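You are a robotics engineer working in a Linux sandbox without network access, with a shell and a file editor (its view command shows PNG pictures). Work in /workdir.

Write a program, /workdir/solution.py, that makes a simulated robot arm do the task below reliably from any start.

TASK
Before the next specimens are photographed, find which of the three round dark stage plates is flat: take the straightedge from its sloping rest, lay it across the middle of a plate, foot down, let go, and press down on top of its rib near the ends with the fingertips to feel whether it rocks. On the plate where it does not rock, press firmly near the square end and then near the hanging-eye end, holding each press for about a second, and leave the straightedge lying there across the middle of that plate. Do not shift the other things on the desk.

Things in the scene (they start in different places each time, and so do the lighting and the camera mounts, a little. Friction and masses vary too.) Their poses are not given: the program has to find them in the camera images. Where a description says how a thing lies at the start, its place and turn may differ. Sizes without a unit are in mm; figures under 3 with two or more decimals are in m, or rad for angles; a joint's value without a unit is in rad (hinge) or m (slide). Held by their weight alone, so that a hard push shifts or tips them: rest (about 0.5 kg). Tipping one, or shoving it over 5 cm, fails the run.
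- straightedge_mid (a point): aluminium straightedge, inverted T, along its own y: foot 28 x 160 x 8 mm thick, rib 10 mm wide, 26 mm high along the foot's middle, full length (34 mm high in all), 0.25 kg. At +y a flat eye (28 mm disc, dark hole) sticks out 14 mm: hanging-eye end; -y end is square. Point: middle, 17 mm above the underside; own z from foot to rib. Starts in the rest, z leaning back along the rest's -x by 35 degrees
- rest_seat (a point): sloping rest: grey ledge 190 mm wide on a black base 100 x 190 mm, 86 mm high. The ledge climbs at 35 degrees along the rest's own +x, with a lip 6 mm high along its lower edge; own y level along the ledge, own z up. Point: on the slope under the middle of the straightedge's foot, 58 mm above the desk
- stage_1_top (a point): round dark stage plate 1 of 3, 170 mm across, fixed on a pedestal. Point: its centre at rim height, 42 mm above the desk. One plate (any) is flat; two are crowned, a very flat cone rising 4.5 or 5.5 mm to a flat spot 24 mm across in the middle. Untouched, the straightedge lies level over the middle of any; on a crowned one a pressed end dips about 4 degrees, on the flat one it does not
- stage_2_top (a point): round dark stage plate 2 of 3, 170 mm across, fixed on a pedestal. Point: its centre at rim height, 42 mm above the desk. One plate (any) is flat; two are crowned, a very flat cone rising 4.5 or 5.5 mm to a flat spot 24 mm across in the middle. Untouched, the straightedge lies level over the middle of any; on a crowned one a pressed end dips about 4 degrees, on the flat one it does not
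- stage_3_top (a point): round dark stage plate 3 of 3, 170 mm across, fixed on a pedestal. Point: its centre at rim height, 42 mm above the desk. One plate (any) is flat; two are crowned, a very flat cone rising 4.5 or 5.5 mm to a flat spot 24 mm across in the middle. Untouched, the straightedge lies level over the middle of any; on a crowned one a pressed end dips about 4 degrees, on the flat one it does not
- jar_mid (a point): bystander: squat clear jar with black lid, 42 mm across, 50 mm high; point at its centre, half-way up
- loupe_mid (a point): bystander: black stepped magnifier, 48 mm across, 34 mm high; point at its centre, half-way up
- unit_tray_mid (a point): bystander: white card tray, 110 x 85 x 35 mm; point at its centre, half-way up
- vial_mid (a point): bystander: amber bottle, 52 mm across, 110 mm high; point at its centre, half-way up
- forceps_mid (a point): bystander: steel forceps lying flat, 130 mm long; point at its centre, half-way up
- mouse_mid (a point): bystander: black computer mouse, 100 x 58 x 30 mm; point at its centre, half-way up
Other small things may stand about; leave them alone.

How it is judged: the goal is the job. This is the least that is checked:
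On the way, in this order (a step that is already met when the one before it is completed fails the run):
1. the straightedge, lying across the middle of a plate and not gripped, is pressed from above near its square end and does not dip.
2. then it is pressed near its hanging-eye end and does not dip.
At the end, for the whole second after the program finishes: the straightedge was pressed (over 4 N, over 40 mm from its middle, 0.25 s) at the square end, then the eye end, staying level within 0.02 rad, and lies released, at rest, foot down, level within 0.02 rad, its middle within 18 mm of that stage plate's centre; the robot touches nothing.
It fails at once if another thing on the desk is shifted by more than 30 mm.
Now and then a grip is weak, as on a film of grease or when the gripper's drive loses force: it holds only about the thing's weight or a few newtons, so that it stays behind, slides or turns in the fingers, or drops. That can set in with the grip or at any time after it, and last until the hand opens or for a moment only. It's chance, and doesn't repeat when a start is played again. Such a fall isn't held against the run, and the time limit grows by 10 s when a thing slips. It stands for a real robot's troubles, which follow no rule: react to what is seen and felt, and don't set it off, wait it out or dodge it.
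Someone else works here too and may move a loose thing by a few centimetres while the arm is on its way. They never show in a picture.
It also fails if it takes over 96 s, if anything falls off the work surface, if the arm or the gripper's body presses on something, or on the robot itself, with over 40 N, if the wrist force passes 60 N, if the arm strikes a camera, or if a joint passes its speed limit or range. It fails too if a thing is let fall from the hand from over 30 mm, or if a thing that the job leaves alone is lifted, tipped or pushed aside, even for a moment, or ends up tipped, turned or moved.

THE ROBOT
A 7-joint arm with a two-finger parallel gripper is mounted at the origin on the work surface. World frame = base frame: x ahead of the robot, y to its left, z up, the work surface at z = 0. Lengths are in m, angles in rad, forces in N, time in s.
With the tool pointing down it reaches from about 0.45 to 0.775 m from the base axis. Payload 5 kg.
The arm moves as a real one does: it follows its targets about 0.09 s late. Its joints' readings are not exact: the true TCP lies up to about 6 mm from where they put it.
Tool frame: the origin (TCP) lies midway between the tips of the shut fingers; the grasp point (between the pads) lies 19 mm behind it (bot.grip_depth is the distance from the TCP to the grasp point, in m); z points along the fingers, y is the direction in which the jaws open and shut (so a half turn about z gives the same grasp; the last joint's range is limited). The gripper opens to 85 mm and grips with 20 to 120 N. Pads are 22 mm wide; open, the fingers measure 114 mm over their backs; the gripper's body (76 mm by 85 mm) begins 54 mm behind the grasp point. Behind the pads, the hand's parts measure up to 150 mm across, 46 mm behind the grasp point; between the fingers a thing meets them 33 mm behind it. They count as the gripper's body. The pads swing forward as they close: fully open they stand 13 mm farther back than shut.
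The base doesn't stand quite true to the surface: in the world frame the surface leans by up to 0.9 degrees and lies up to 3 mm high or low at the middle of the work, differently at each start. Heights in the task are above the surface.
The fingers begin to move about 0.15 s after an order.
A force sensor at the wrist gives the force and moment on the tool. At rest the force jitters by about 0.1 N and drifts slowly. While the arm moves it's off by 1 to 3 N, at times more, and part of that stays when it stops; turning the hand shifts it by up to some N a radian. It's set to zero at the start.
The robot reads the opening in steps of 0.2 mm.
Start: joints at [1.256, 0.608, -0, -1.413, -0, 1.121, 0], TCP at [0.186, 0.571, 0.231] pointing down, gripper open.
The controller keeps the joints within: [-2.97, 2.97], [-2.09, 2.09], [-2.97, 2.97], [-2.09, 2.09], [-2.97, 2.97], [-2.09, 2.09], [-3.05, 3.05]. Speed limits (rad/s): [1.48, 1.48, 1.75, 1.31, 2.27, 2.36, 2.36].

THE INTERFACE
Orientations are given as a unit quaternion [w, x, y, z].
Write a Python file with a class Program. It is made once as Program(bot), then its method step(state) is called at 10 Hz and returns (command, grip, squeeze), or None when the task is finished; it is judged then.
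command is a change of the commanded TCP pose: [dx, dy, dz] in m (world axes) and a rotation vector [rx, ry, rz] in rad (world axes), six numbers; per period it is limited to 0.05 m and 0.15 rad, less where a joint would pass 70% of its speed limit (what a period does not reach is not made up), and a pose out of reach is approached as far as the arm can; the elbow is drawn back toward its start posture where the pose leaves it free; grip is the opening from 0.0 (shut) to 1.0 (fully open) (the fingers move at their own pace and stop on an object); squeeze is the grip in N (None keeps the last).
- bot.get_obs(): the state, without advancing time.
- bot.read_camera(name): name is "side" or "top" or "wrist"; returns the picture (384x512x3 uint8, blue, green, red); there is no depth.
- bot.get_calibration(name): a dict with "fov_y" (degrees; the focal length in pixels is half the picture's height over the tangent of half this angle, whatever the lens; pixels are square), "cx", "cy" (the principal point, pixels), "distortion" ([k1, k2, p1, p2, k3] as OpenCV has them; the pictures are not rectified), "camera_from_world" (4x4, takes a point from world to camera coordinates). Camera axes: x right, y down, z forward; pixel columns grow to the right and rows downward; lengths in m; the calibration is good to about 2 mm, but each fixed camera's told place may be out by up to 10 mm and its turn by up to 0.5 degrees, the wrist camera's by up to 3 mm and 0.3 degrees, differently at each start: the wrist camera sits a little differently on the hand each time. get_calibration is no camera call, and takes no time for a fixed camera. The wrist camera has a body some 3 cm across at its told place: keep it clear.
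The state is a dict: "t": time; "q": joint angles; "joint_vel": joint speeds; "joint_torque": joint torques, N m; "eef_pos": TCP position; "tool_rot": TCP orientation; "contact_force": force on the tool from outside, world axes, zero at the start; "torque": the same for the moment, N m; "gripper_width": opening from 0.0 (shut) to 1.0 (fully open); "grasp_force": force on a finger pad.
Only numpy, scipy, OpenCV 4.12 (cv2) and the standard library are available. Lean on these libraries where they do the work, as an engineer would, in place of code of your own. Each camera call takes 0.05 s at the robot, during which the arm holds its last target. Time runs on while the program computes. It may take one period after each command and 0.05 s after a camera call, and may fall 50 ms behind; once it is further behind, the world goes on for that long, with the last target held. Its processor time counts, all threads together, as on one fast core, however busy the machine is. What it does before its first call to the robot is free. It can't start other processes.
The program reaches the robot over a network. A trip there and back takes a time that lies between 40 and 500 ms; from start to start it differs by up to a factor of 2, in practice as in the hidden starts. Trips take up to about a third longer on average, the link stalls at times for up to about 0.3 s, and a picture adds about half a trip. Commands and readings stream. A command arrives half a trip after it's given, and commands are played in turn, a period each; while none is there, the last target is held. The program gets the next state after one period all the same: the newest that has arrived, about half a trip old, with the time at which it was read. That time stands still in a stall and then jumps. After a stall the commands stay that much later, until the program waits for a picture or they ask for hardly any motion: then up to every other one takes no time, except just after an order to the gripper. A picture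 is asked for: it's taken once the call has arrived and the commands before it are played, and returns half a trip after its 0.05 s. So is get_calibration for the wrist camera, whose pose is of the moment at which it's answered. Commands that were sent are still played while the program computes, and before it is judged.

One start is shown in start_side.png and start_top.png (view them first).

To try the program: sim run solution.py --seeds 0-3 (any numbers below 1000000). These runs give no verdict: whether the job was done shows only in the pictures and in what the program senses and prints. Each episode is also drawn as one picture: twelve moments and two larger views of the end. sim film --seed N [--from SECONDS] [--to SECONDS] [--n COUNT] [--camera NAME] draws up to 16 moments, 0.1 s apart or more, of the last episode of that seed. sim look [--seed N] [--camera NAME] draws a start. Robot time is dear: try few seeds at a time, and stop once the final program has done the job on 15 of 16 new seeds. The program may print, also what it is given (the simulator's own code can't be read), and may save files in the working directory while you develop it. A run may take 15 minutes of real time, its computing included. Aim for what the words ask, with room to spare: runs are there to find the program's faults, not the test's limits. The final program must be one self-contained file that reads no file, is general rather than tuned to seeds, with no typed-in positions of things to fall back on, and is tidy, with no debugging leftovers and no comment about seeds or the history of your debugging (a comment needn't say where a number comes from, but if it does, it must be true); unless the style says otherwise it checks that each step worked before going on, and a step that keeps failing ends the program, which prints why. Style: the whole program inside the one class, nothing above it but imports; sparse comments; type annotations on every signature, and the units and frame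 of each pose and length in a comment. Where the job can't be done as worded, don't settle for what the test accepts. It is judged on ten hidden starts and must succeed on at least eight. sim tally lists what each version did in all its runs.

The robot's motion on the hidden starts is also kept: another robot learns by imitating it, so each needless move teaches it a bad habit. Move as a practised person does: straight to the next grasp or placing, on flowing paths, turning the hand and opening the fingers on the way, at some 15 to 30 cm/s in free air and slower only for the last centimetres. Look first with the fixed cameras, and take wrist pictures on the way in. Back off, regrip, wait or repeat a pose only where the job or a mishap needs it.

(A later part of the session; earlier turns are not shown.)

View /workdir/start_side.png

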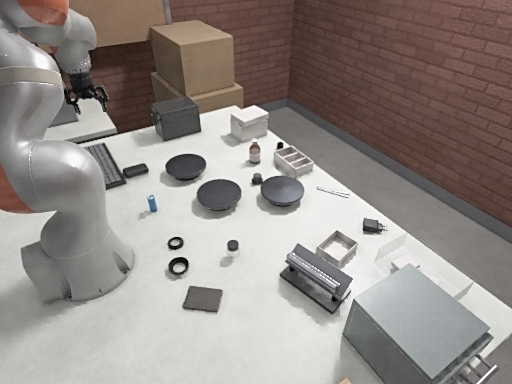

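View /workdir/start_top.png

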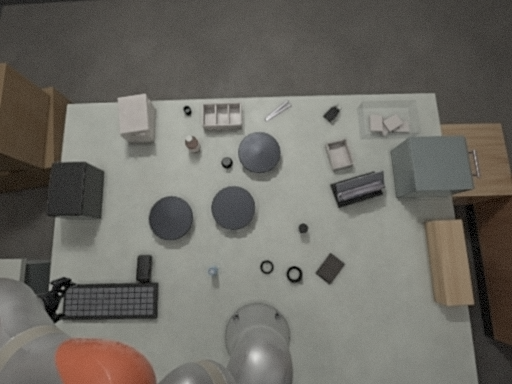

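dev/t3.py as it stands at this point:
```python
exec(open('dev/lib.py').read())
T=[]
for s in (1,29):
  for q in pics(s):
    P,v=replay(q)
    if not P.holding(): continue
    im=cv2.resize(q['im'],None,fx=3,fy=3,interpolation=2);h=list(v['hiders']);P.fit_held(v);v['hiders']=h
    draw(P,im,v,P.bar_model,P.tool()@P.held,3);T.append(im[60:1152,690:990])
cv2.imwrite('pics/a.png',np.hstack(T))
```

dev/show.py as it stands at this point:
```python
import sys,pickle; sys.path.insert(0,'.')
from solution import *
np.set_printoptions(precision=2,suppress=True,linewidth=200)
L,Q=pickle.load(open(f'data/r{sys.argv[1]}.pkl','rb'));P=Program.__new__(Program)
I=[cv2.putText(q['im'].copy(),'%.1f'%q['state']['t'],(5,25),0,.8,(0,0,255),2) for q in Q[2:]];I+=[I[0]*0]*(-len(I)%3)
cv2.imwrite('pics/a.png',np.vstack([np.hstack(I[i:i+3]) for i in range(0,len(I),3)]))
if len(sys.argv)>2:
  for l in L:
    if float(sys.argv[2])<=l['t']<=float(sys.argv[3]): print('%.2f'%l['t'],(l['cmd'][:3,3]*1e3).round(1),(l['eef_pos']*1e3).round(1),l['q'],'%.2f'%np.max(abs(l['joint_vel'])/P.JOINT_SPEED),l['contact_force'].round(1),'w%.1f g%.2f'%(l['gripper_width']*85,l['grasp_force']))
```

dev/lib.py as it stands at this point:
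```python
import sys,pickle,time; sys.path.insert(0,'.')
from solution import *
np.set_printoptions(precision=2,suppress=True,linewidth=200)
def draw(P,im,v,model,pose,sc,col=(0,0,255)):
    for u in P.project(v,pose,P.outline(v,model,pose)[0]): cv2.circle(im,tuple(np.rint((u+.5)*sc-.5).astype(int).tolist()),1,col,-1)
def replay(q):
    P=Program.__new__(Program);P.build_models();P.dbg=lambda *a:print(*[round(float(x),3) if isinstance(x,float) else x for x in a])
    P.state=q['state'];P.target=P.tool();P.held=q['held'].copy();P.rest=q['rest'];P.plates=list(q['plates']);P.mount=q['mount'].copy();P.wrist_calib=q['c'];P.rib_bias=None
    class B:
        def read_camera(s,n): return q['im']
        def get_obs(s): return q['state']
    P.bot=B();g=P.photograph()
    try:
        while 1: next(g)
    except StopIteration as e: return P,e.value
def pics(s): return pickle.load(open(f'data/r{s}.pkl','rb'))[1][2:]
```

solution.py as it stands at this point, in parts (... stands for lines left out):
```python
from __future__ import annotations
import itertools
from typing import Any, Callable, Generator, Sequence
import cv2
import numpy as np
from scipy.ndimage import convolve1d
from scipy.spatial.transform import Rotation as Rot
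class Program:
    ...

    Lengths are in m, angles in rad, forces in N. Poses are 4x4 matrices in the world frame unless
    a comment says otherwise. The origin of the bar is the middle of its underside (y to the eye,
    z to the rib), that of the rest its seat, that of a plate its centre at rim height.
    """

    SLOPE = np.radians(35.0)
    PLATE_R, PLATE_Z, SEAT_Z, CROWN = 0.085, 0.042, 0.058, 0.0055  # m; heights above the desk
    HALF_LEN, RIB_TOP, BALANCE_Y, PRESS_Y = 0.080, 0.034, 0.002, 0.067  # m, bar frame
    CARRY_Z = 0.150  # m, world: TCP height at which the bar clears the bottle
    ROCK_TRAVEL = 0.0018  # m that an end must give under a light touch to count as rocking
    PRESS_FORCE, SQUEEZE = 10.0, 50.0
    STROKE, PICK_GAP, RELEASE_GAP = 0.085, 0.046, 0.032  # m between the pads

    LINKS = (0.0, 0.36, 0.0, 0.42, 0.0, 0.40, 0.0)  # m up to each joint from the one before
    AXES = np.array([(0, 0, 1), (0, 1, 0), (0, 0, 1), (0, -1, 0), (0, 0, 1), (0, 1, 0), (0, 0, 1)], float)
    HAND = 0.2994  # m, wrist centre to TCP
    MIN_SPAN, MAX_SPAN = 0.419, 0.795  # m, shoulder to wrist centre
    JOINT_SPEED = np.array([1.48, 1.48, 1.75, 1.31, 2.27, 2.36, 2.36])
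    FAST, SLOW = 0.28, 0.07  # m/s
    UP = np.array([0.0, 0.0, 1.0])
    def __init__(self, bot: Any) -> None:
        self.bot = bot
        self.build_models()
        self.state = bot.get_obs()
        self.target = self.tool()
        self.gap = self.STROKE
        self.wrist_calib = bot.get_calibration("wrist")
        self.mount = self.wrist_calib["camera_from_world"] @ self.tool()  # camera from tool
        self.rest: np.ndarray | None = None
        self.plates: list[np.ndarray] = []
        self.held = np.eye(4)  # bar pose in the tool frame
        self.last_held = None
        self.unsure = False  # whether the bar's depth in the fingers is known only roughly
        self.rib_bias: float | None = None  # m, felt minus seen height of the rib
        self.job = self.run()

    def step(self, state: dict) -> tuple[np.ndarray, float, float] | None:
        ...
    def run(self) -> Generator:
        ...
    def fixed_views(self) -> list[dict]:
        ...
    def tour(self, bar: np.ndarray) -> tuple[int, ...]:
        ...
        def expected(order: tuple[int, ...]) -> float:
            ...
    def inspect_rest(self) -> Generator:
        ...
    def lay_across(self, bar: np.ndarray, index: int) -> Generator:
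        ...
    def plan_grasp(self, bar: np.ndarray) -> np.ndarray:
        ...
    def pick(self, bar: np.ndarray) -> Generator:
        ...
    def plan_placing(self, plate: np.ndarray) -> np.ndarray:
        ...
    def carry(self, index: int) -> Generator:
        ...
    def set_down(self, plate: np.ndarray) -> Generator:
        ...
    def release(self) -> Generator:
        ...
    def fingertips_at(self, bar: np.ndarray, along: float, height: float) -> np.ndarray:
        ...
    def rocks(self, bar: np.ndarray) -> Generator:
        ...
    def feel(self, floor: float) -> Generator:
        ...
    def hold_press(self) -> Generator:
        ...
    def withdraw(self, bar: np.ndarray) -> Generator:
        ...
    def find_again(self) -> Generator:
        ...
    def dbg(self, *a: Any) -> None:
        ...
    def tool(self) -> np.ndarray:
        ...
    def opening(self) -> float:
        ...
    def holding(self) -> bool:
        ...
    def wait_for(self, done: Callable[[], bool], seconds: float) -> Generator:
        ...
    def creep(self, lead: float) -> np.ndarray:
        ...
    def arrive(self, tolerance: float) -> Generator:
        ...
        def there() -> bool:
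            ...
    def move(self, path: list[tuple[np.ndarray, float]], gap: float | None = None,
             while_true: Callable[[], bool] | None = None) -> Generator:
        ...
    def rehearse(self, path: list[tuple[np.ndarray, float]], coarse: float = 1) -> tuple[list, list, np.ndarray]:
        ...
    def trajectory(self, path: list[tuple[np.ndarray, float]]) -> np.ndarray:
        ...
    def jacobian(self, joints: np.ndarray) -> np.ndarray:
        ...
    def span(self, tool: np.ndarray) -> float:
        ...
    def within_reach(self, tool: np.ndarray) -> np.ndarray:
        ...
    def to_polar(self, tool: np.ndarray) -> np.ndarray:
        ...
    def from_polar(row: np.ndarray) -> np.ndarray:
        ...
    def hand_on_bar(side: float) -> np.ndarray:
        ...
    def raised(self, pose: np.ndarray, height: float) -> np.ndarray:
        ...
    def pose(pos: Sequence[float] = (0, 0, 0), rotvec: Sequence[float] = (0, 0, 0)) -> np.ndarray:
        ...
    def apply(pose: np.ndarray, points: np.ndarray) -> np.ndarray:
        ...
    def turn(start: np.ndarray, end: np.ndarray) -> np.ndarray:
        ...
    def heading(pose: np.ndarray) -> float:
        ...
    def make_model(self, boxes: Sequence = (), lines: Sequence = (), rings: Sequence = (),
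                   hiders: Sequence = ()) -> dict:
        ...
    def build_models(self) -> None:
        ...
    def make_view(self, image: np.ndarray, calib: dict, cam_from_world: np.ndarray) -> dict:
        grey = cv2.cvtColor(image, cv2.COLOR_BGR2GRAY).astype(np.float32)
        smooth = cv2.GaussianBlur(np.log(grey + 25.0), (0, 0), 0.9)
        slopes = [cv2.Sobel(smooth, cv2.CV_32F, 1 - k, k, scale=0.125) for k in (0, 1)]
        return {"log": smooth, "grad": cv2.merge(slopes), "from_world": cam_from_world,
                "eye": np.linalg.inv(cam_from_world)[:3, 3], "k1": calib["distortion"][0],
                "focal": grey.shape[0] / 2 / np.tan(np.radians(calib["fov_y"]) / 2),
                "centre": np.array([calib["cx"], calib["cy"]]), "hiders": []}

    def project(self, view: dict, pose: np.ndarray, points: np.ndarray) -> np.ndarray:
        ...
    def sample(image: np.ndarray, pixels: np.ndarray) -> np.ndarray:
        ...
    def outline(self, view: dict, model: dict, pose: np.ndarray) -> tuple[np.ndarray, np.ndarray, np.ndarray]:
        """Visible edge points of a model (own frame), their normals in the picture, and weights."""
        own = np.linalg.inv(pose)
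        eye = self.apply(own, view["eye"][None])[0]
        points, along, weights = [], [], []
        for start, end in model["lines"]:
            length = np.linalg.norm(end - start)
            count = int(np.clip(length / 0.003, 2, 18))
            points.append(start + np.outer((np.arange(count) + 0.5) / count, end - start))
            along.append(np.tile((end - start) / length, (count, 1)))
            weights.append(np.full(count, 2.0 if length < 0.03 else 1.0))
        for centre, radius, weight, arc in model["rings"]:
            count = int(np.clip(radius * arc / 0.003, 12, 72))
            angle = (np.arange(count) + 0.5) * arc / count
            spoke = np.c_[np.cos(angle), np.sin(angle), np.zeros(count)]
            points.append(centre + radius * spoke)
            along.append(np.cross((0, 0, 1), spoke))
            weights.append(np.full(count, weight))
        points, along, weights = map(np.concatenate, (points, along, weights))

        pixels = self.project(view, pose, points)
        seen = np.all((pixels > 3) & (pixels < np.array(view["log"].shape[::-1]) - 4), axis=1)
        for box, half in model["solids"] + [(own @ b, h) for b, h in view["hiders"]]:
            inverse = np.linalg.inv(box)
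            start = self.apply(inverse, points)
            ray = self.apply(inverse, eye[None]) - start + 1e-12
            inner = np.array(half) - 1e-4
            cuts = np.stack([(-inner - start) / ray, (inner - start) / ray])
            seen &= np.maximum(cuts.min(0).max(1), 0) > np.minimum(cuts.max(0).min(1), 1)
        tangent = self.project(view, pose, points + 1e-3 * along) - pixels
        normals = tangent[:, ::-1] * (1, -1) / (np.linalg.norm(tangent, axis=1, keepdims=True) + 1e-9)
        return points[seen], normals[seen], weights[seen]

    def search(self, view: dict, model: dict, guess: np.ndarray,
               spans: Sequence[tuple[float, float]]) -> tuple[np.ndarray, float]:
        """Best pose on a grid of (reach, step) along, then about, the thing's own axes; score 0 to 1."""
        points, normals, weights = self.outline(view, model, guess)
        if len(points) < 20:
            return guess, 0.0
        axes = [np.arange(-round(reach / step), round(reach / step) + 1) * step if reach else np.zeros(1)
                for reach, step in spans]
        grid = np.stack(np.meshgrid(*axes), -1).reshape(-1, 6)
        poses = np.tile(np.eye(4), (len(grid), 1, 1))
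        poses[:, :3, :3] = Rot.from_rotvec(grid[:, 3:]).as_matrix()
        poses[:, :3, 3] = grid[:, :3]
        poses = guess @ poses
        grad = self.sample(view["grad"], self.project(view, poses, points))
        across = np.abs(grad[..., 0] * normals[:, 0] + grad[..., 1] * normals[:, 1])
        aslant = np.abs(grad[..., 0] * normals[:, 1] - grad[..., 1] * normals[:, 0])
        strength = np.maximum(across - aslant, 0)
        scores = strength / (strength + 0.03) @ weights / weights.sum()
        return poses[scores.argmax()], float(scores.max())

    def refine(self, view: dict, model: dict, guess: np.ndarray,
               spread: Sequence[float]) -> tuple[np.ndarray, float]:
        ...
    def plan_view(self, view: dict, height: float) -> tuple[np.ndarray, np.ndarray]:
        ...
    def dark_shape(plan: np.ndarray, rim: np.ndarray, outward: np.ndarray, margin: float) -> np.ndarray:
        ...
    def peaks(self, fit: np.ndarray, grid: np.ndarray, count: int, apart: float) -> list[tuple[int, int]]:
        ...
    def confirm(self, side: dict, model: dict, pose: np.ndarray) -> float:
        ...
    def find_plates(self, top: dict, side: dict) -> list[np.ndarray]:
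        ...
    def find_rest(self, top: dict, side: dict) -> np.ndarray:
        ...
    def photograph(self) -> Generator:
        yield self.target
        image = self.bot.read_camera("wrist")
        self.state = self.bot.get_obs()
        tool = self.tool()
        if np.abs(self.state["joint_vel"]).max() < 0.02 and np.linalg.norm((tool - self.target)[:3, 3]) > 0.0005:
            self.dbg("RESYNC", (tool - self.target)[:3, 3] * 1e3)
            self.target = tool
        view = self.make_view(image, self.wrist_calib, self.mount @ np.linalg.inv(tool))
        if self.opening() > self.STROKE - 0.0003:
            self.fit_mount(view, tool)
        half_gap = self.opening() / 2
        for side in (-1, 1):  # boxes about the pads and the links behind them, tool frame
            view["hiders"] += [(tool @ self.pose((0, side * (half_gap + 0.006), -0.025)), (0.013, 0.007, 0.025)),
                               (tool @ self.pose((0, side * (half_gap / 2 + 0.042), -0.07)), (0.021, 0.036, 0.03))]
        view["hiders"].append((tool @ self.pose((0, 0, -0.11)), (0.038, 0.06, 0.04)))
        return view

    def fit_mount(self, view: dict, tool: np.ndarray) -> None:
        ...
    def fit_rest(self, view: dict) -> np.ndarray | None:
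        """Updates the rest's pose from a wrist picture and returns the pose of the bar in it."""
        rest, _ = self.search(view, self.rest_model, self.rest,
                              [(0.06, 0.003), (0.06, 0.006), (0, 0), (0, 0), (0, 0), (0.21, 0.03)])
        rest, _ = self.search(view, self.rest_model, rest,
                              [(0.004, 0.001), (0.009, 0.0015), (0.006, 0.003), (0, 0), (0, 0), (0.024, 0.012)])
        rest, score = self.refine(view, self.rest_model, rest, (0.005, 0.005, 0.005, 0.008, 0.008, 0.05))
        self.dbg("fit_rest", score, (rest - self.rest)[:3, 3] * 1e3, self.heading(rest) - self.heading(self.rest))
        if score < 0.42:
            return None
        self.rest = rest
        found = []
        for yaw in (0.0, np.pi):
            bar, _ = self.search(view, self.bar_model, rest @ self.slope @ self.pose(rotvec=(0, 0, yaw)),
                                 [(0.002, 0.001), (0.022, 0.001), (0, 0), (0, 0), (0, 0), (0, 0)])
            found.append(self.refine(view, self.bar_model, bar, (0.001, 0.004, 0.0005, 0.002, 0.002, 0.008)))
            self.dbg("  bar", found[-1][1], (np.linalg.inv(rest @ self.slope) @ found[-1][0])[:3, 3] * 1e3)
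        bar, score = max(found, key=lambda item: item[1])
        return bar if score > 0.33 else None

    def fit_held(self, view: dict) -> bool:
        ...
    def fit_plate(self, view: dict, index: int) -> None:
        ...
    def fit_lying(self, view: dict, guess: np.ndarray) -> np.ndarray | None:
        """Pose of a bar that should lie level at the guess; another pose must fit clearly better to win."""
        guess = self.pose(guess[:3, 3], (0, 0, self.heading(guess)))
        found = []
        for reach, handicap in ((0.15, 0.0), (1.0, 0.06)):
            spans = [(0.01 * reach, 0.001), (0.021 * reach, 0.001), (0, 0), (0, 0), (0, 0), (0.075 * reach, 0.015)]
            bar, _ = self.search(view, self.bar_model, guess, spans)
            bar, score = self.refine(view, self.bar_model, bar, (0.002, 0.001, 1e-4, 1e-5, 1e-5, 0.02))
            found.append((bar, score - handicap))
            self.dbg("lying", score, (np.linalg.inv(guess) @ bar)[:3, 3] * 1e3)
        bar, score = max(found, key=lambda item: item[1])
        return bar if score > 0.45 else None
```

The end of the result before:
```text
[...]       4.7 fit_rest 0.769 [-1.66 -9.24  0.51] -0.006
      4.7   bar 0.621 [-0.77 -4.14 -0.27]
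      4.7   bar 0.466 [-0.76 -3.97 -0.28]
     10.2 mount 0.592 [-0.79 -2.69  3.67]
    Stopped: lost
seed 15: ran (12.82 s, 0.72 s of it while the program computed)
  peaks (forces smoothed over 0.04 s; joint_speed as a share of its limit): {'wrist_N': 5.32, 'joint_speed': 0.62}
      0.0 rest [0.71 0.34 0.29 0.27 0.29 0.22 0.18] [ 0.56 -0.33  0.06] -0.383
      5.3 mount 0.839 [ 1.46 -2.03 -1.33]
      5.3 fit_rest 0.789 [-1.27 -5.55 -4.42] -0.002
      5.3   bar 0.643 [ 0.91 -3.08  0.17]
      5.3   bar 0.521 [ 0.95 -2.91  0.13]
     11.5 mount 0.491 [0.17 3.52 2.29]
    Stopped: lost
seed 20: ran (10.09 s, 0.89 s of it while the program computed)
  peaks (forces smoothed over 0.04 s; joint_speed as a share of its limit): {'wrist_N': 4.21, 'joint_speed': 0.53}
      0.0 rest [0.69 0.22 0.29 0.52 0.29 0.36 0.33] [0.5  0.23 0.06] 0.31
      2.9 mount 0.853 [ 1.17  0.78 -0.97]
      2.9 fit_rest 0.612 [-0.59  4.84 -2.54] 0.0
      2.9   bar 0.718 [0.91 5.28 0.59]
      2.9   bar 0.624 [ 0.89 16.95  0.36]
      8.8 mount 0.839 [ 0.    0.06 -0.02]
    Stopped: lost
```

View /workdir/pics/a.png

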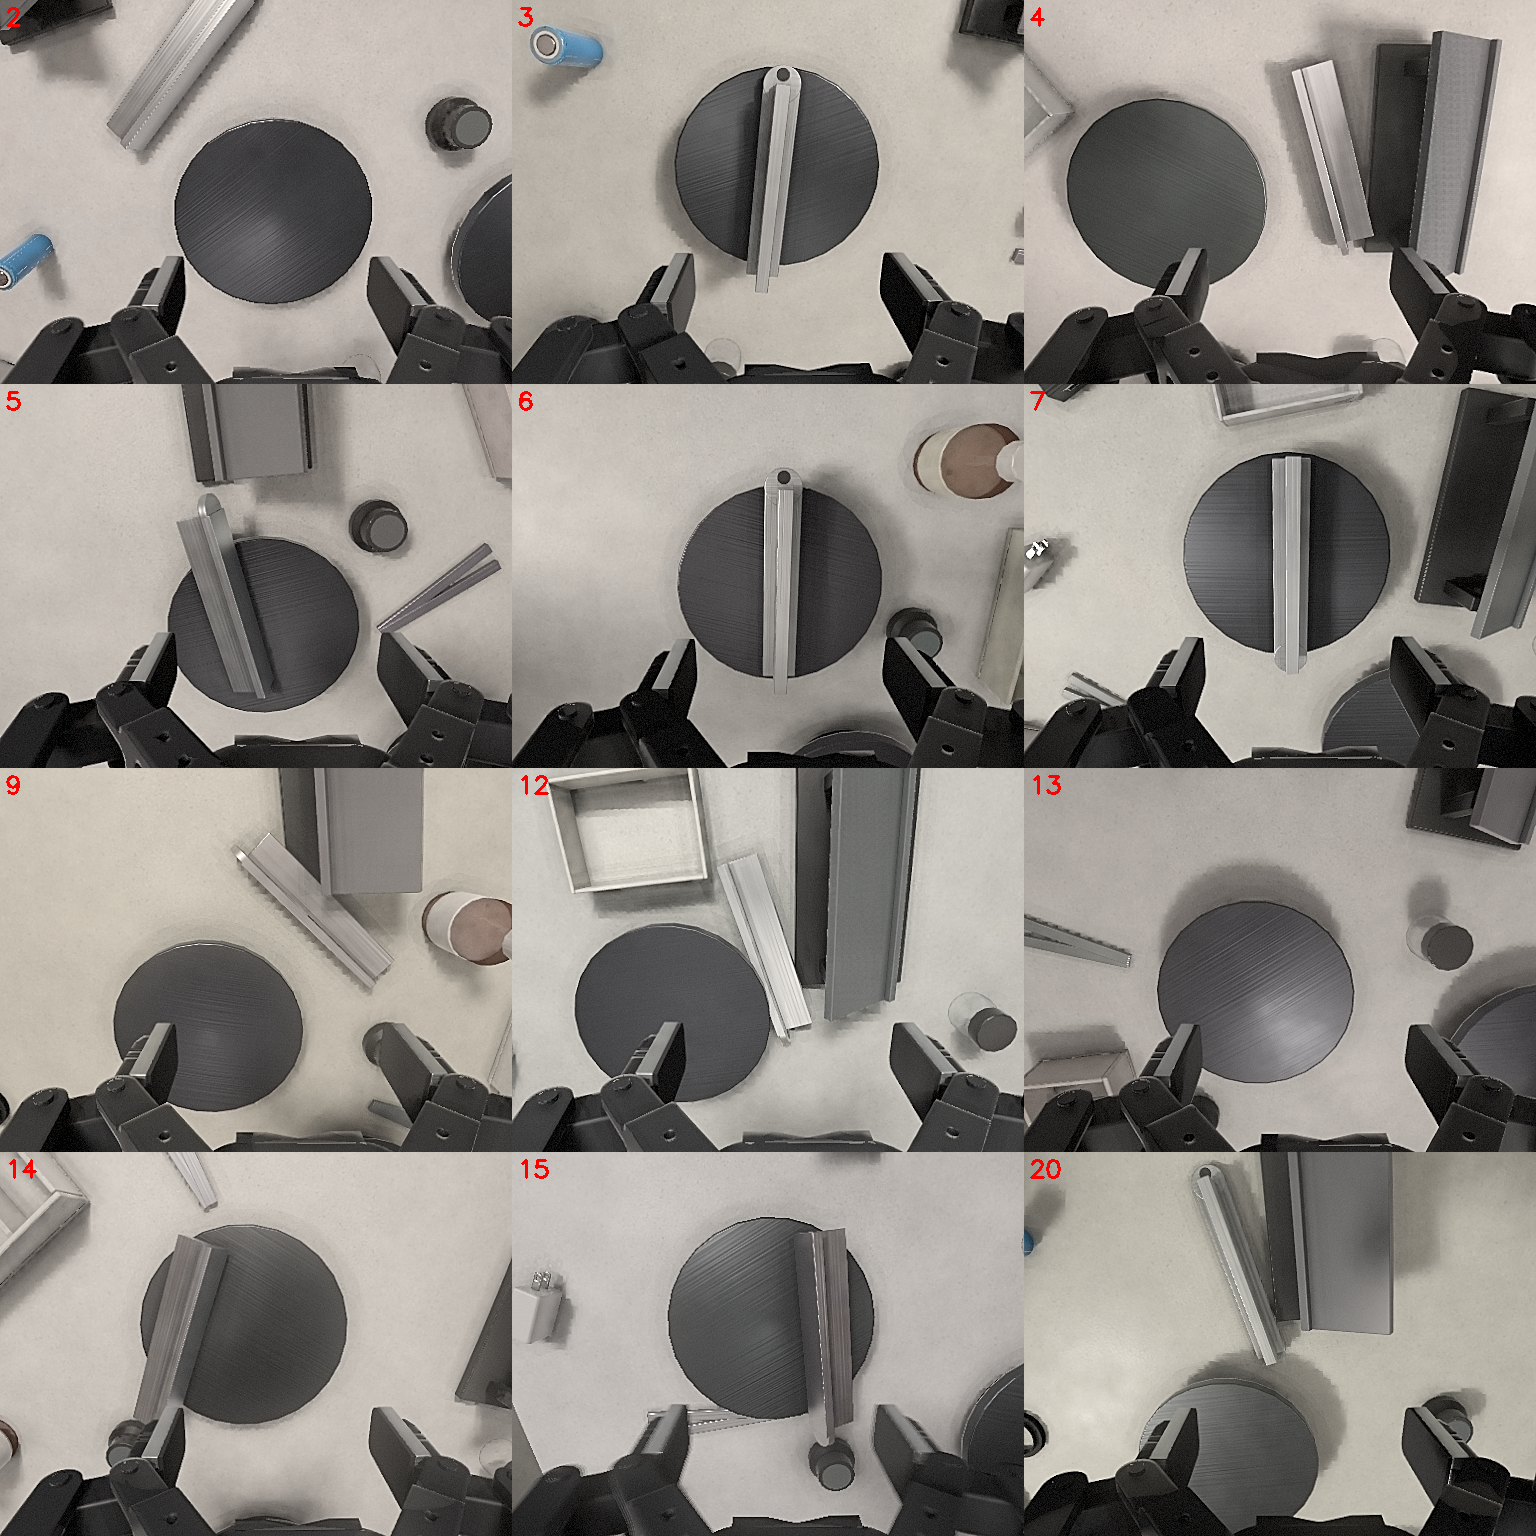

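```bash
cd /workdir; python3 - <<'E'
s=open('solution.py').read()
def rep(a,b):
    global s
    assert s.count(a)==1,a
    s=s.replace(a,b)
def cut(a,b,new):
    global s
    i=s.index(a);j=s.index(b,i) if b else len(s);s=s[:i]+new+s[j:]
rep('''        if self.opening() > self.STROKE - 0.0003:
            self.fit_mount(view, tool)
''','''        if self.mount_unchecked:
            self.fit_mount(view, tool)
            self.mount_unchecked = False
''')
rep('''        self.rest: np''','''        self.mount_unchecked = True
        self.rest: np''')
rep('''return {"log": smooth,''','''return {"grey": grey.astype(np.uint8), "log": smooth,''')
rep('''        for yaw in (0.0, np.pi):
            bar, _ = self.search(view, self.bar_model, rest @ self.slope @ self.pose(rotvec=(0, 0, yaw)),
                                 [(0.002, 0.001), (0.022, 0.001), (0, 0), (0, 0), (0, 0), (0, 0)])
            found.append(self.refine(view, self.bar_model, bar, (0.001, 0.004, 0.0005, 0.002, 0.002, 0.008)))
''','''        for yaw, (reach, handicap) in itertools.product((0.0, np.pi), ((0.008, 0.0), (0.045, 0.07))):
            bar, _ = self.search(view, self.bar_model, rest @ self.slope @ self.pose(rotvec=(0, 0, yaw)),
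                                 [(0.002, 0.001), (reach, 0.001)] + [(0, 0)] * 4)
            bar, score = self.refine(view, self.bar_model, bar, (0.001, 0.002, 0.0005, 0.002, 0.002, 0.008))
            found.append((bar, score - handicap))
''')
rep("return bar if score > 0.33 else None","return bar if score > 0.45 else None")
s+='''
    def line_bundles(self, view: dict) -> list[np.ndarray]:
        """End pixels of the strongest bundles of parallel lines, such as the bar's edges make."""
        found = cv2.createLineSegmentDetector().detect(cv2.createCLAHE(2.0).apply(view["grey"]))[0]
        lines = np.zeros((0, 2, 2)) if found is None else found.reshape(-1, 2, 2)
        lengths = np.linalg.norm(lines[:, 1] - lines[:, 0], axis=1)
        lines, lengths = lines[lengths > 35], lengths[lengths > 35]
        ways, middles = (lines[:, 1] - lines[:, 0]) / lengths[:, None], lines.mean(1)
        apart = middles[None] - middles[:, None]
        along = np.einsum("ijk,ik->ij", apart, ways)
        across = np.einsum("ijk,ik->ij", apart, ways[:, ::-1] * (1, -1))
        together = (np.abs(ways @ ways.T) > 0.992) & (np.abs(across) < 26) & (np.abs(along) < 90)
        bundles, votes = [], lengths ** 1.5
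        while len(bundles) < 4 and votes.any():
            best = (together @ votes * (votes > 0)).argmax()
            share = together[best] * votes / (together[best] @ votes)
            way = (share * np.sign(ways @ ways[best])) @ ways
            bundles.append(share @ middles + np.outer((-50, 50), way))
            votes = votes * ~together[best]
        return bundles

    def at_height(self, view: dict, pixels: np.ndarray, heights: np.ndarray) -> np.ndarray:
        flat = cv2.undistortPoints(((pixels - view["centre"]) / view["focal"])[None], np.eye(3),
                                   np.array([view["k1"], 0, 0, 0]))[:, 0]
        rays = np.c_[flat.reshape(-1, 2), np.ones(len(pixels))] @ view["from_world"][:3, :3]
        return view["eye"] + rays * ((heights - view["eye"][2]) / rays[:, 2])[:, None]

    def find_fallen(self, view: dict) -> tuple[np.ndarray, float]:
        """Best pose of a bar that lies anywhere: on its foot or its side, level or propped on something."""
        desk = self.rest[2, 3] - self.SEAT_Z
        level = [(desk, 0.0), (desk + self.PLATE_Z + 0.002, 0.0)]
        propped = [(desk + 0.08 * abs(np.sin(pitch)), pitch) for pitch in (-0.45, -0.2, 0.2, 0.45)]
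        bundles = self.line_bundles(view)
        found = [(np.eye(4), 0.0)]
        for supports in (level, propped):
            rough = []
            for ends, (height, pitch), roll in itertools.product(bundles, supports, (0, self.TOPPLED, -self.TOPPLED)):
                a, b = self.at_height(view, ends, height + 0.016 + 0.035 * np.sin(pitch) * np.array([-1, 1]))
                axis = self.pose((a + b) / 2, (0, 0, np.arctan2(a[0] - b[0], b[1] - a[1]))) @ self.pose(rotvec=(pitch, 0, 0))
                for flip in (0, np.pi):
                    turned = axis @ self.pose(rotvec=(0, 0, flip))
                    lying = self.pose((0, 0, -0.002 if roll else 0), (0, roll, 0)) @ self.pose((0, 0, -0.016))
                    rough.append(self.search(view, self.bar_model, turned @ lying,
                                             [(0, 0) if roll else (0.016, 0.001), (0.048, 0.004),
                                              (0.016, 0.001) if roll else (0, 0), (0, 0), (0, 0), (0, 0)]))
            rough.sort(key=lambda item: -item[1])
            found += [self.polish(view, bar) for bar, _ in rough[:10]]
            found.sort(key=lambda item: -item[1])
            if found[0][1] > 0.66:
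                break
        self.dbg("fallen", *[(round(f[1], 2), (f[0][:3, 3] * 1e3).round(), f[0][2, 1:3]) for f in found[:4]])
        return found[0]

    def polish(self, view: dict, bar: np.ndarray) -> tuple[np.ndarray, float]:
        bar, _ = self.refine(view, self.bar_model, bar, (0.003, 0.003, 0.003, 0.05, 0.02, 0.05))
        bar, _ = self.search(view, self.bar_model, bar, [(0.001, 0.001), (0.03, 0.001), (0.001, 0.001)] + [(0, 0)] * 3)
        return self.refine(view, self.bar_model, bar, (0.003, 0.003, 0.003, 0.05, 0.05, 0.05))
'''
rep('''    PLATE_R, PLATE_Z''','''    TOPPLED = np.radians(109.0)  # roll of a bar that lies on its side
    PLATE_R, PLATE_Z''')
open('solution.py','w').write(s)
E
sed -i 's/P.rib_bias=None/P.rib_bias=None;P.mount_unchecked=False/' dev/lib.py
cat > dev/t7.py <<'E'
exec(open('dev/lib.py').read())
I=[]
for s in (2,3,4,5,6,7,9,12,13,14,15,20):
    q=pickle.load(open(f'data/drops/r{s}.pkl','rb'))[1][-1];P,v=replay(q);t=time.process_time()
    print(s,end=' ');b,sc=P.find_fallen(v);im=q['im'].copy();draw(P,im,v,P.bar_model,b,1)
    for e in P.line_bundles(v): cv2.line(im,*[tuple(map(int,x)) for x in e],(0,255,0))
    I.append(cv2.putText(im,'%d %.2f %.1fs'%(s,sc,time.process_time()-t),(5,25),0,.8,(0,0,255),2))
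cv2.imwrite('pics/a.png',np.vstack([np.hstack(I[i:i+3]) for i in range(0,len(I),3)]))
E
python3 dev/t7.py | sed 's/array//g'
```

View /workdir/pics/a.png

```text
2 fallen (0.51, ([473., 200.,  25.]), ([ 0.01, -0.31])) (0.5, ([472., 200.,  22.]), ([ 0.  , -0.31])) (0.49, ([481., 201.,  21.]), ([0.15, 0.99])) (0.49, ([485., 202.,  22.]), ([-0.15,  0.99]))
3 fallen (0.72, ([410.,  60.,  46.]), ([-0.,  1.])) (0.66, ([410.,  72.,  48.]), ([-0.06,  1.  ])) (0.63, ([427.,  71.,  60.]), ([-0.01, -0.34])) (0.62, ([410.,  62.,  13.]), ([0.12, 0.99]))
4 fallen (0.64, ([ 439., -332.,   15.]), ([ 0.01, -0.4 ])) (0.61, ([ 538., -317.,   20.]), ([-0.03, -0.27])) (0.61, ([ 449., -354.,   28.]), ([ 0.13, -0.42])) (0.59, ([ 446., -356.,   17.]), ([-0.  , -0.41]))
5 fallen (0.66, ([613., 224.,   6.]), ([-0.03,  1.  ])) (0.65, ([630., 218.,  25.]), ([-0.04, -0.33])) (0.56, ([564.,  55.,  66.]), ([ 0.08, -0.32])) (0.56, ([543.,  58.,  45.]), ([0.08, 1.  ]))
6 fallen (0.68, ([594., 153.,  53.]), ([0.02, 1.  ])) (0.67, ([614., 150.,  26.]), ([ 0.07, -0.29])) (0.59, ([594., 166.,  54.]), ([-0.01,  1.  ])) (0.56, ([595., 151.,  11.]), ([-0.02,  1.  ]))
7 fallen (0.81, ([ 643., -213.,   56.]), ([0.01, 1.  ])) (0.73, ([ 641., -214.,   54.]), ([-0.05, -0.36])) (0.71, ([ 624., -220.,   19.]), ([ 0.02, -0.25])) (0.7, ([ 626., -218.,   59.]), ([ 0.05, -0.32]))
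9 fallen (0.67, ([576., 327.,  14.]), ([-0.04, -0.21])) (0.44, ([581., 304.,  18.]), ([-0.08, -0.29])) (0.42, ([589., 302.,  -1.]), ([-0.01,  1.  ])) (0.41, ([576., 192.,  20.]), ([-0.06, -0.32]))
12 fallen (0.68, ([ 526., -298.,   16.]), ([ 0.07, -0.2 ])) (0.65, ([ 474., -342.,   66.]), ([-0.02, -0.39])) (0.57, ([ 465., -304.,   18.]), ([-0.01, -0.36])) (0.56, ([ 465., -309.,   21.]), ([-0.  , -0.37]))
13 fallen (0.65, ([ 799., -110.,   38.]), ([ 0.15, -0.34])) (0.65, ([ 805., -106.,   23.]), ([ 0.15, -0.32])) (0.63, ([ 788., -118.,   66.]), ([ 0.14, -0.32])) (0.62, ([ 803., -101.,   49.]), ([0.19, 0.98]))
14 fallen (0.69, ([664.,  35.,  62.]), ([ 0.05, -0.37])) (0.66, ([667.,  40.,  26.]), ([ 0.05, -0.25])) (0.62, ([681.,  48.,  39.]), ([0.05, 1.  ])) (0.58, ([685.,  53.,   4.]), ([0.05, 1.  ]))
15 fallen (0.74, ([645., -92.,  58.]), ([-0.01, -0.38])) (0.68, ([618., -90.,  64.]), ([-0.  , -0.39])) (0.68, ([618., -90.,   4.]), ([-0.,  1.])) (0.65, ([639., -91.,  20.]), ([-0.01, -0.27]))
20 fallen (0.61, ([493., 214.,  50.]), ([ 0.46, -0.2 ])) (0.6, ([496., 216.,  12.]), ([-0.01, -0.32])) (0.6, ([494., 219.,  24.]), ([-0.24, -0.35])) (0.58, ([451., 208.,  29.]), ([ 0.17, -0.29]))
```

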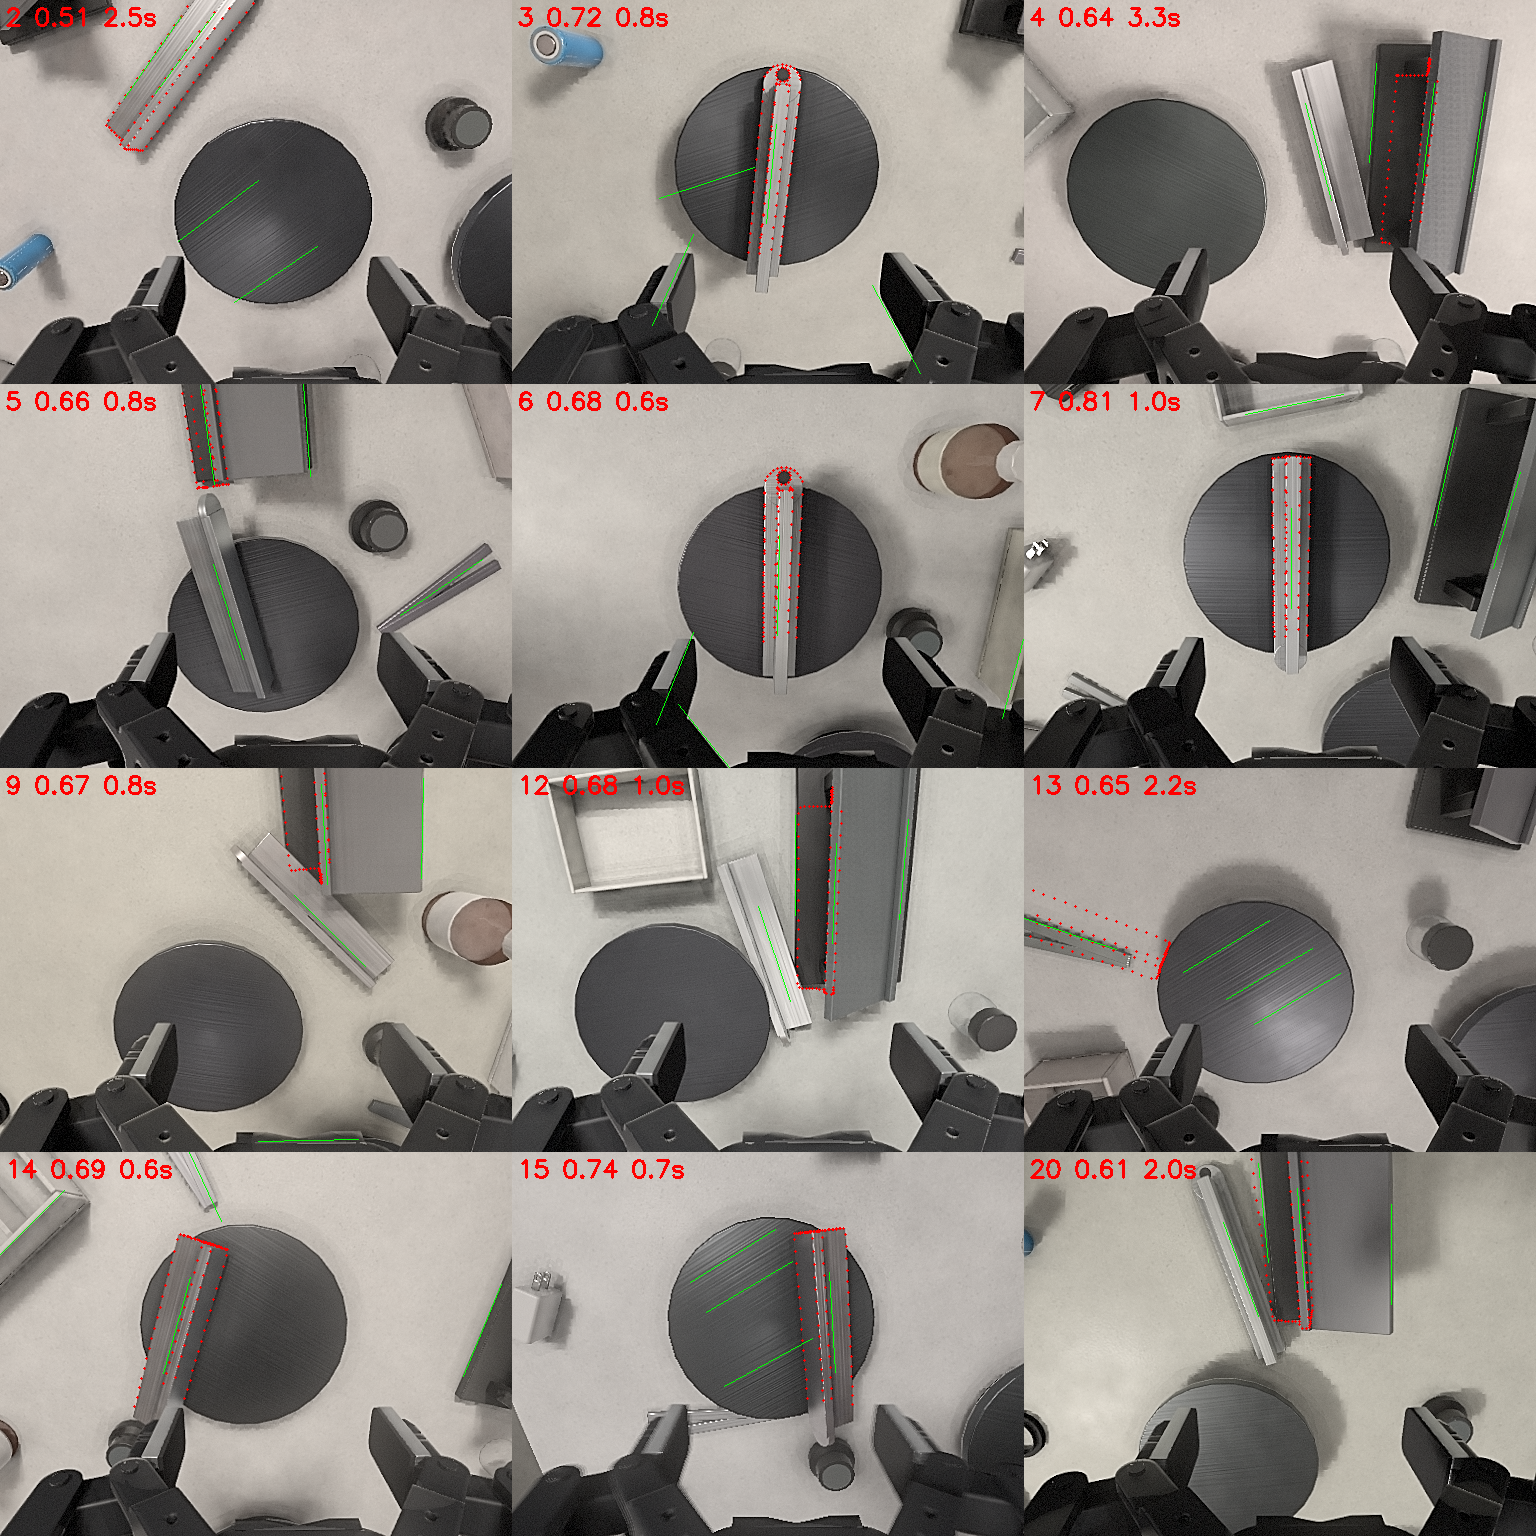

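```bash
cd /workdir; python3 - <<'E'
s=open('solution.py').read()
def rep(a,b):
    global s
    assert s.count(a)==1,a
    s=s.replace(a,b)
def cut(a,b,new):
    global s
    i=s.index(a);j=s.index(b,i) if b else len(s);s=s[:i]+new+s[j:]
rep("self.pose((0, 0, -0.11)), (0.038, 0.06, 0.04))","self.pose((0, 0, -0.11)), (0.014, 0.06, 0.037))")
rep('''        normals = tangent[:, ::-1] * (1, -1) / (np.linalg.norm(tangent, axis=1, keepdims=True) + 1e-9)
''','''        scale = np.linalg.norm(tangent, axis=1) + 1e-9
        normals = tangent[:, ::-1] * (1, -1) / scale[:, None]
        weights = weights * np.minimum(1.3 * scale / np.median(scale), 1)  # edges seen end-on count less
''')
rep('''    def search(self, view: dict, model: dict, guess: np.ndarray,
               spans: Sequence[tuple[float, float]]) -> tuple[np.ndarray, float]:
        """Best pose on a grid of (reach, step) along, then about, the thing's own axes; score 0 to 1."""
''','''    def search(self, view: dict, model: dict, guess: np.ndarray, spans: Sequence[tuple[float, float]],
               frame: np.ndarray | None = None) -> tuple[np.ndarray, float]:
        """Best pose and its score (0 to 1) on a grid of (reach, step) along, then about, a frame's axes."""
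''')
rep("        poses = guess @ poses\n","        poses = guess @ poses if frame is None else frame @ poses @ (np.linalg.inv(frame) @ guess)\n")
cut('        found = cv2.createLine','        apart = ','''        found = cv2.createLineSegmentDetector().detect(cv2.convertScaleAbs(view["grey"], alpha=1.2))[0]
        lines = np.zeros((0, 2, 2)) if found is None else found.reshape(-1, 2, 2)
        known = np.zeros_like(view["grey"])
        for model, pose in ((self.rest_model, self.rest), (self.fingers_model, self.tool())):
            for ends in self.project(view, pose, np.array(model["lines"])):
                cv2.line(known, *np.rint(ends).astype(int).tolist(), 1, 9)
        lengths = np.linalg.norm(lines[:, 1] - lines[:, 0], axis=1)
        lines, lengths = lines[lengths > 35], lengths[lengths > 35]
        if not len(lines):
            return []
        new = self.sample(known, np.linspace(lines[:, 0], lines[:, 1], 8)).mean(0) < 0.7
        lines, lengths = lines[new], lengths[new]
        ways, middles = (lines[:, 1] - lines[:, 0]) / lengths[:, None], lines.mean(1)
''')
rep("len(bundles) < 4","len(bundles) < 3")
cut("    def find_fallen(",None,'''    def find_fallen(self, view: dict) -> tuple[np.ndarray, float]:
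        """Best pose of a bar that lies anywhere: on its foot or its side, level or propped on something."""
        desk = self.rest[2, 3] - self.SEAT_Z
        level = [(desk, 0.0), (desk + self.PLATE_Z + 0.002, 0.0)]
        propped = [(desk + 0.08 * abs(np.sin(pitch)), pitch) for pitch in (-0.45, -0.3, -0.15, 0.15, 0.3, 0.45)]
        bundles = self.line_bundles(view)
        found = [(np.eye(4), 0.0)]
        for supports, handicap in ((level, 0.0), (propped, 0.05)):
            rough = []
            for ends, (height, pitch) in itertools.product(bundles, supports):
                a, b = self.at_height(view, ends, height + 0.016 + 0.035 * np.sin(pitch) * np.array([-1, 1]))
                over_plate = min(np.linalg.norm((a + b)[:2] / 2 - plate[:2, 3]) for plate in self.plates)
                if not pitch and (over_plate > 0.11 if height > desk else over_plate < 0.07):
                    continue
                axis = self.pose((a + b) / 2, (0, 0, np.arctan2(a[0] - b[0], b[1] - a[1])))
                axis = axis @ self.pose(rotvec=(pitch, 0, 0))
                for flip, roll in itertools.product((0, np.pi), (0, self.TOPPLED, -self.TOPPLED)):
                    bar = (axis @ self.pose((0, 0, -0.005 if roll else 0), (0, 0, flip))
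                           @ self.pose(rotvec=(0, roll, 0)) @ self.pose((0, 0, -0.016)))
                    rough.append(self.search(view, self.bar_model, bar,
                                             [(0.015, 0.001), (0.039, 0.003)] + [(0, 0)] * 4, axis))
            rough.sort(key=lambda item: -item[1])
            for bar, _ in rough[:8]:
                bar, score = self.polish(view, bar)
                found.append((bar, score - handicap))
            found.sort(key=lambda item: -item[1])
            if found[0][1] > 0.58:
                break
        self.dbg("fallen", *[(round(f[1], 2), (f[0][:3, 3] * 1e3).round(), f[0][2, 1:3]) for f in found[:4]])
        return found[0]

    def polish(self, view: dict, bar: np.ndarray) -> tuple[np.ndarray, float]:
        """Fine fit in all six directions; the score is marked down if much of the bar is out of view."""
        axis = self.pose(bar[:3, 3], (0, 0, self.heading(bar)))
        bar, _ = self.search(view, self.bar_model, bar,
                             [(0.002, 0.001), (0.006, 0.001), (0.004, 0.002), (0, 0), (0, 0), (0.036, 0.012)], axis)
        bar, score = self.refine(view, self.bar_model, bar, (0.002, 0.002, 0.002, 0.03, 0.02, 0.03))
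        seen = self.outline(view, self.bar_model, bar)[0][:, 1]
        return bar, score * min(0.6 + 0.4 * np.ptp(seen) / 0.15, 1) if len(seen) else 0.0
''')
open('solution.py','w').write(s)
E
sed -i 's/print(s,end=. .);b,sc/P.dbg2=P.dbg;P.dbg=lambda *a:0;fr=P.fit_rest(v);P.dbg=P.dbg2;print(s,fr is not None,end=" ");b,sc/' dev/t7.py; sed -i 's/if score < 0.42:/if score < 0.52:/' solution.py; python3 dev/t7.py | sed 's/array//g'
```

View /workdir/pics/a.png

```text
2 False fallen (0.52, ([469., 200.,  13.]), ([-0.  , -0.32])) (0.48, ([472., 201.,  -5.]), ([-0.01,  1.  ])) (0.45, ([473., 199.,  16.]), ([-0.3 ,  0.95])) (0.44, ([468., 199.,   8.]), ([-0.15,  0.99]))
3 False fallen (0.77, ([410.,  60.,  46.]), ([0.01, 1.  ])) (0.71, ([410.,  70.,  44.]), ([0., 1.])) (0.49, ([427.,  71.,  54.]), ([ 0.01, -0.34])) (0.47, ([393.,  70.,  54.]), ([ 0.02, -0.32]))
4 False fallen (0.55, ([ 511., -331.,   35.]), ([-0.08, -0.3 ])) (0.53, ([ 532., -320.,   20.]), ([-0.  , -0.31])) (0.52, ([ 538., -316.,   16.]), ([ 0.  , -0.31])) (0.52, ([ 530., -322.,   13.]), ([-0.11,  0.99]))
5 False fallen (0.6, ([564.,  54.,  61.]), ([-0.  , -0.32])) (0.55, ([563.,  54.,  59.]), ([-0.01, -0.31])) (0.45, ([542.,  58.,  42.]), ([0.06, 1.  ])) (0.43, ([536.,  61.,  66.]), ([ 0.02, -0.35]))
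6 False fallen (0.71, ([594., 153.,  50.]), ([0.03, 1.  ])) (0.58, ([594., 164.,  54.]), ([-0.01,  1.  ])) (0.47, ([611., 152.,  64.]), ([ 0.01, -0.34])) (np.float64(0.47), ([763., 143.,  20.]), ([ 0.06, -0.32]))
7 False fallen (0.77, ([ 642., -213.,   52.]), ([0.01, 1.  ])) (0.67, ([ 641., -215.,   54.]), ([-0.  , -0.36])) (0.57, ([ 640., -203.,   51.]), ([0.02, 1.  ])) (0.57, ([ 626., -220.,   64.]), ([ 0.01, -0.33]))
9 False fallen (0.4, ([576., 191.,  22.]), ([-0.02, -0.32])) (0.38, ([575., 192.,  22.]), ([-0.14, -0.32])) (0.37, ([571., 199.,  47.]), ([ 0.44, -0.26])) (0.36, ([575., 192.,  22.]), ([ 0.13, -0.31]))
12 False fallen (0.49, ([ 604., -260.,   25.]), ([ 0.02, -0.34])) (np.float64(0.47), ([ 723., -404.,   26.]), ([-0.07, -0.32])) (0.47, ([ 603., -245.,   15.]), ([ 0.02, -0.27])) (np.float64(0.45), ([ 730., -403.,   15.]), ([-0.01, -0.33]))
13 True fallen (np.float64(0.59), ([ 808., -103.,   16.]), ([ 0.1 , -0.32])) (np.float64(0.5), ([653.,  -7.,  60.]), ([-0.01, -0.33])) (np.float64(0.44), ([822., -78.,   8.]), ([0., 1.])) (np.float64(0.42), ([662., -26.,  46.]), ([0.01, 1.  ]))
14 False fallen (0.68, ([664.,  36.,  57.]), ([ 0.04, -0.35])) (0.59, ([681.,  48.,  39.]), ([0.03, 1.  ])) (0.53, ([688.,  52.,  62.]), ([ 0.03, -0.32])) (0.51, ([664.,  36.,  59.]), ([-0.01, -0.35]))
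15 False fallen (0.69, ([646., -92.,  61.]), ([ 0.01, -0.37])) (0.55, ([624., -90.,  46.]), ([0., 1.])) (0.43, ([604., -89.,  56.]), ([-0.  , -0.33])) (0.4, ([646., -76.,  52.]), ([-0.02, -0.35]))
20 False fallen (0.6, ([447., 172.,  -1.]), ([-0.,  1.])) (0.52, ([446., 173.,  -6.]), ([-0.02,  1.  ])) (0.41, ([456., 189.,  14.]), ([ 0.01, -0.33])) (0.4, ([443., 166.,  13.]), ([ 0.  , -0.32]))
```

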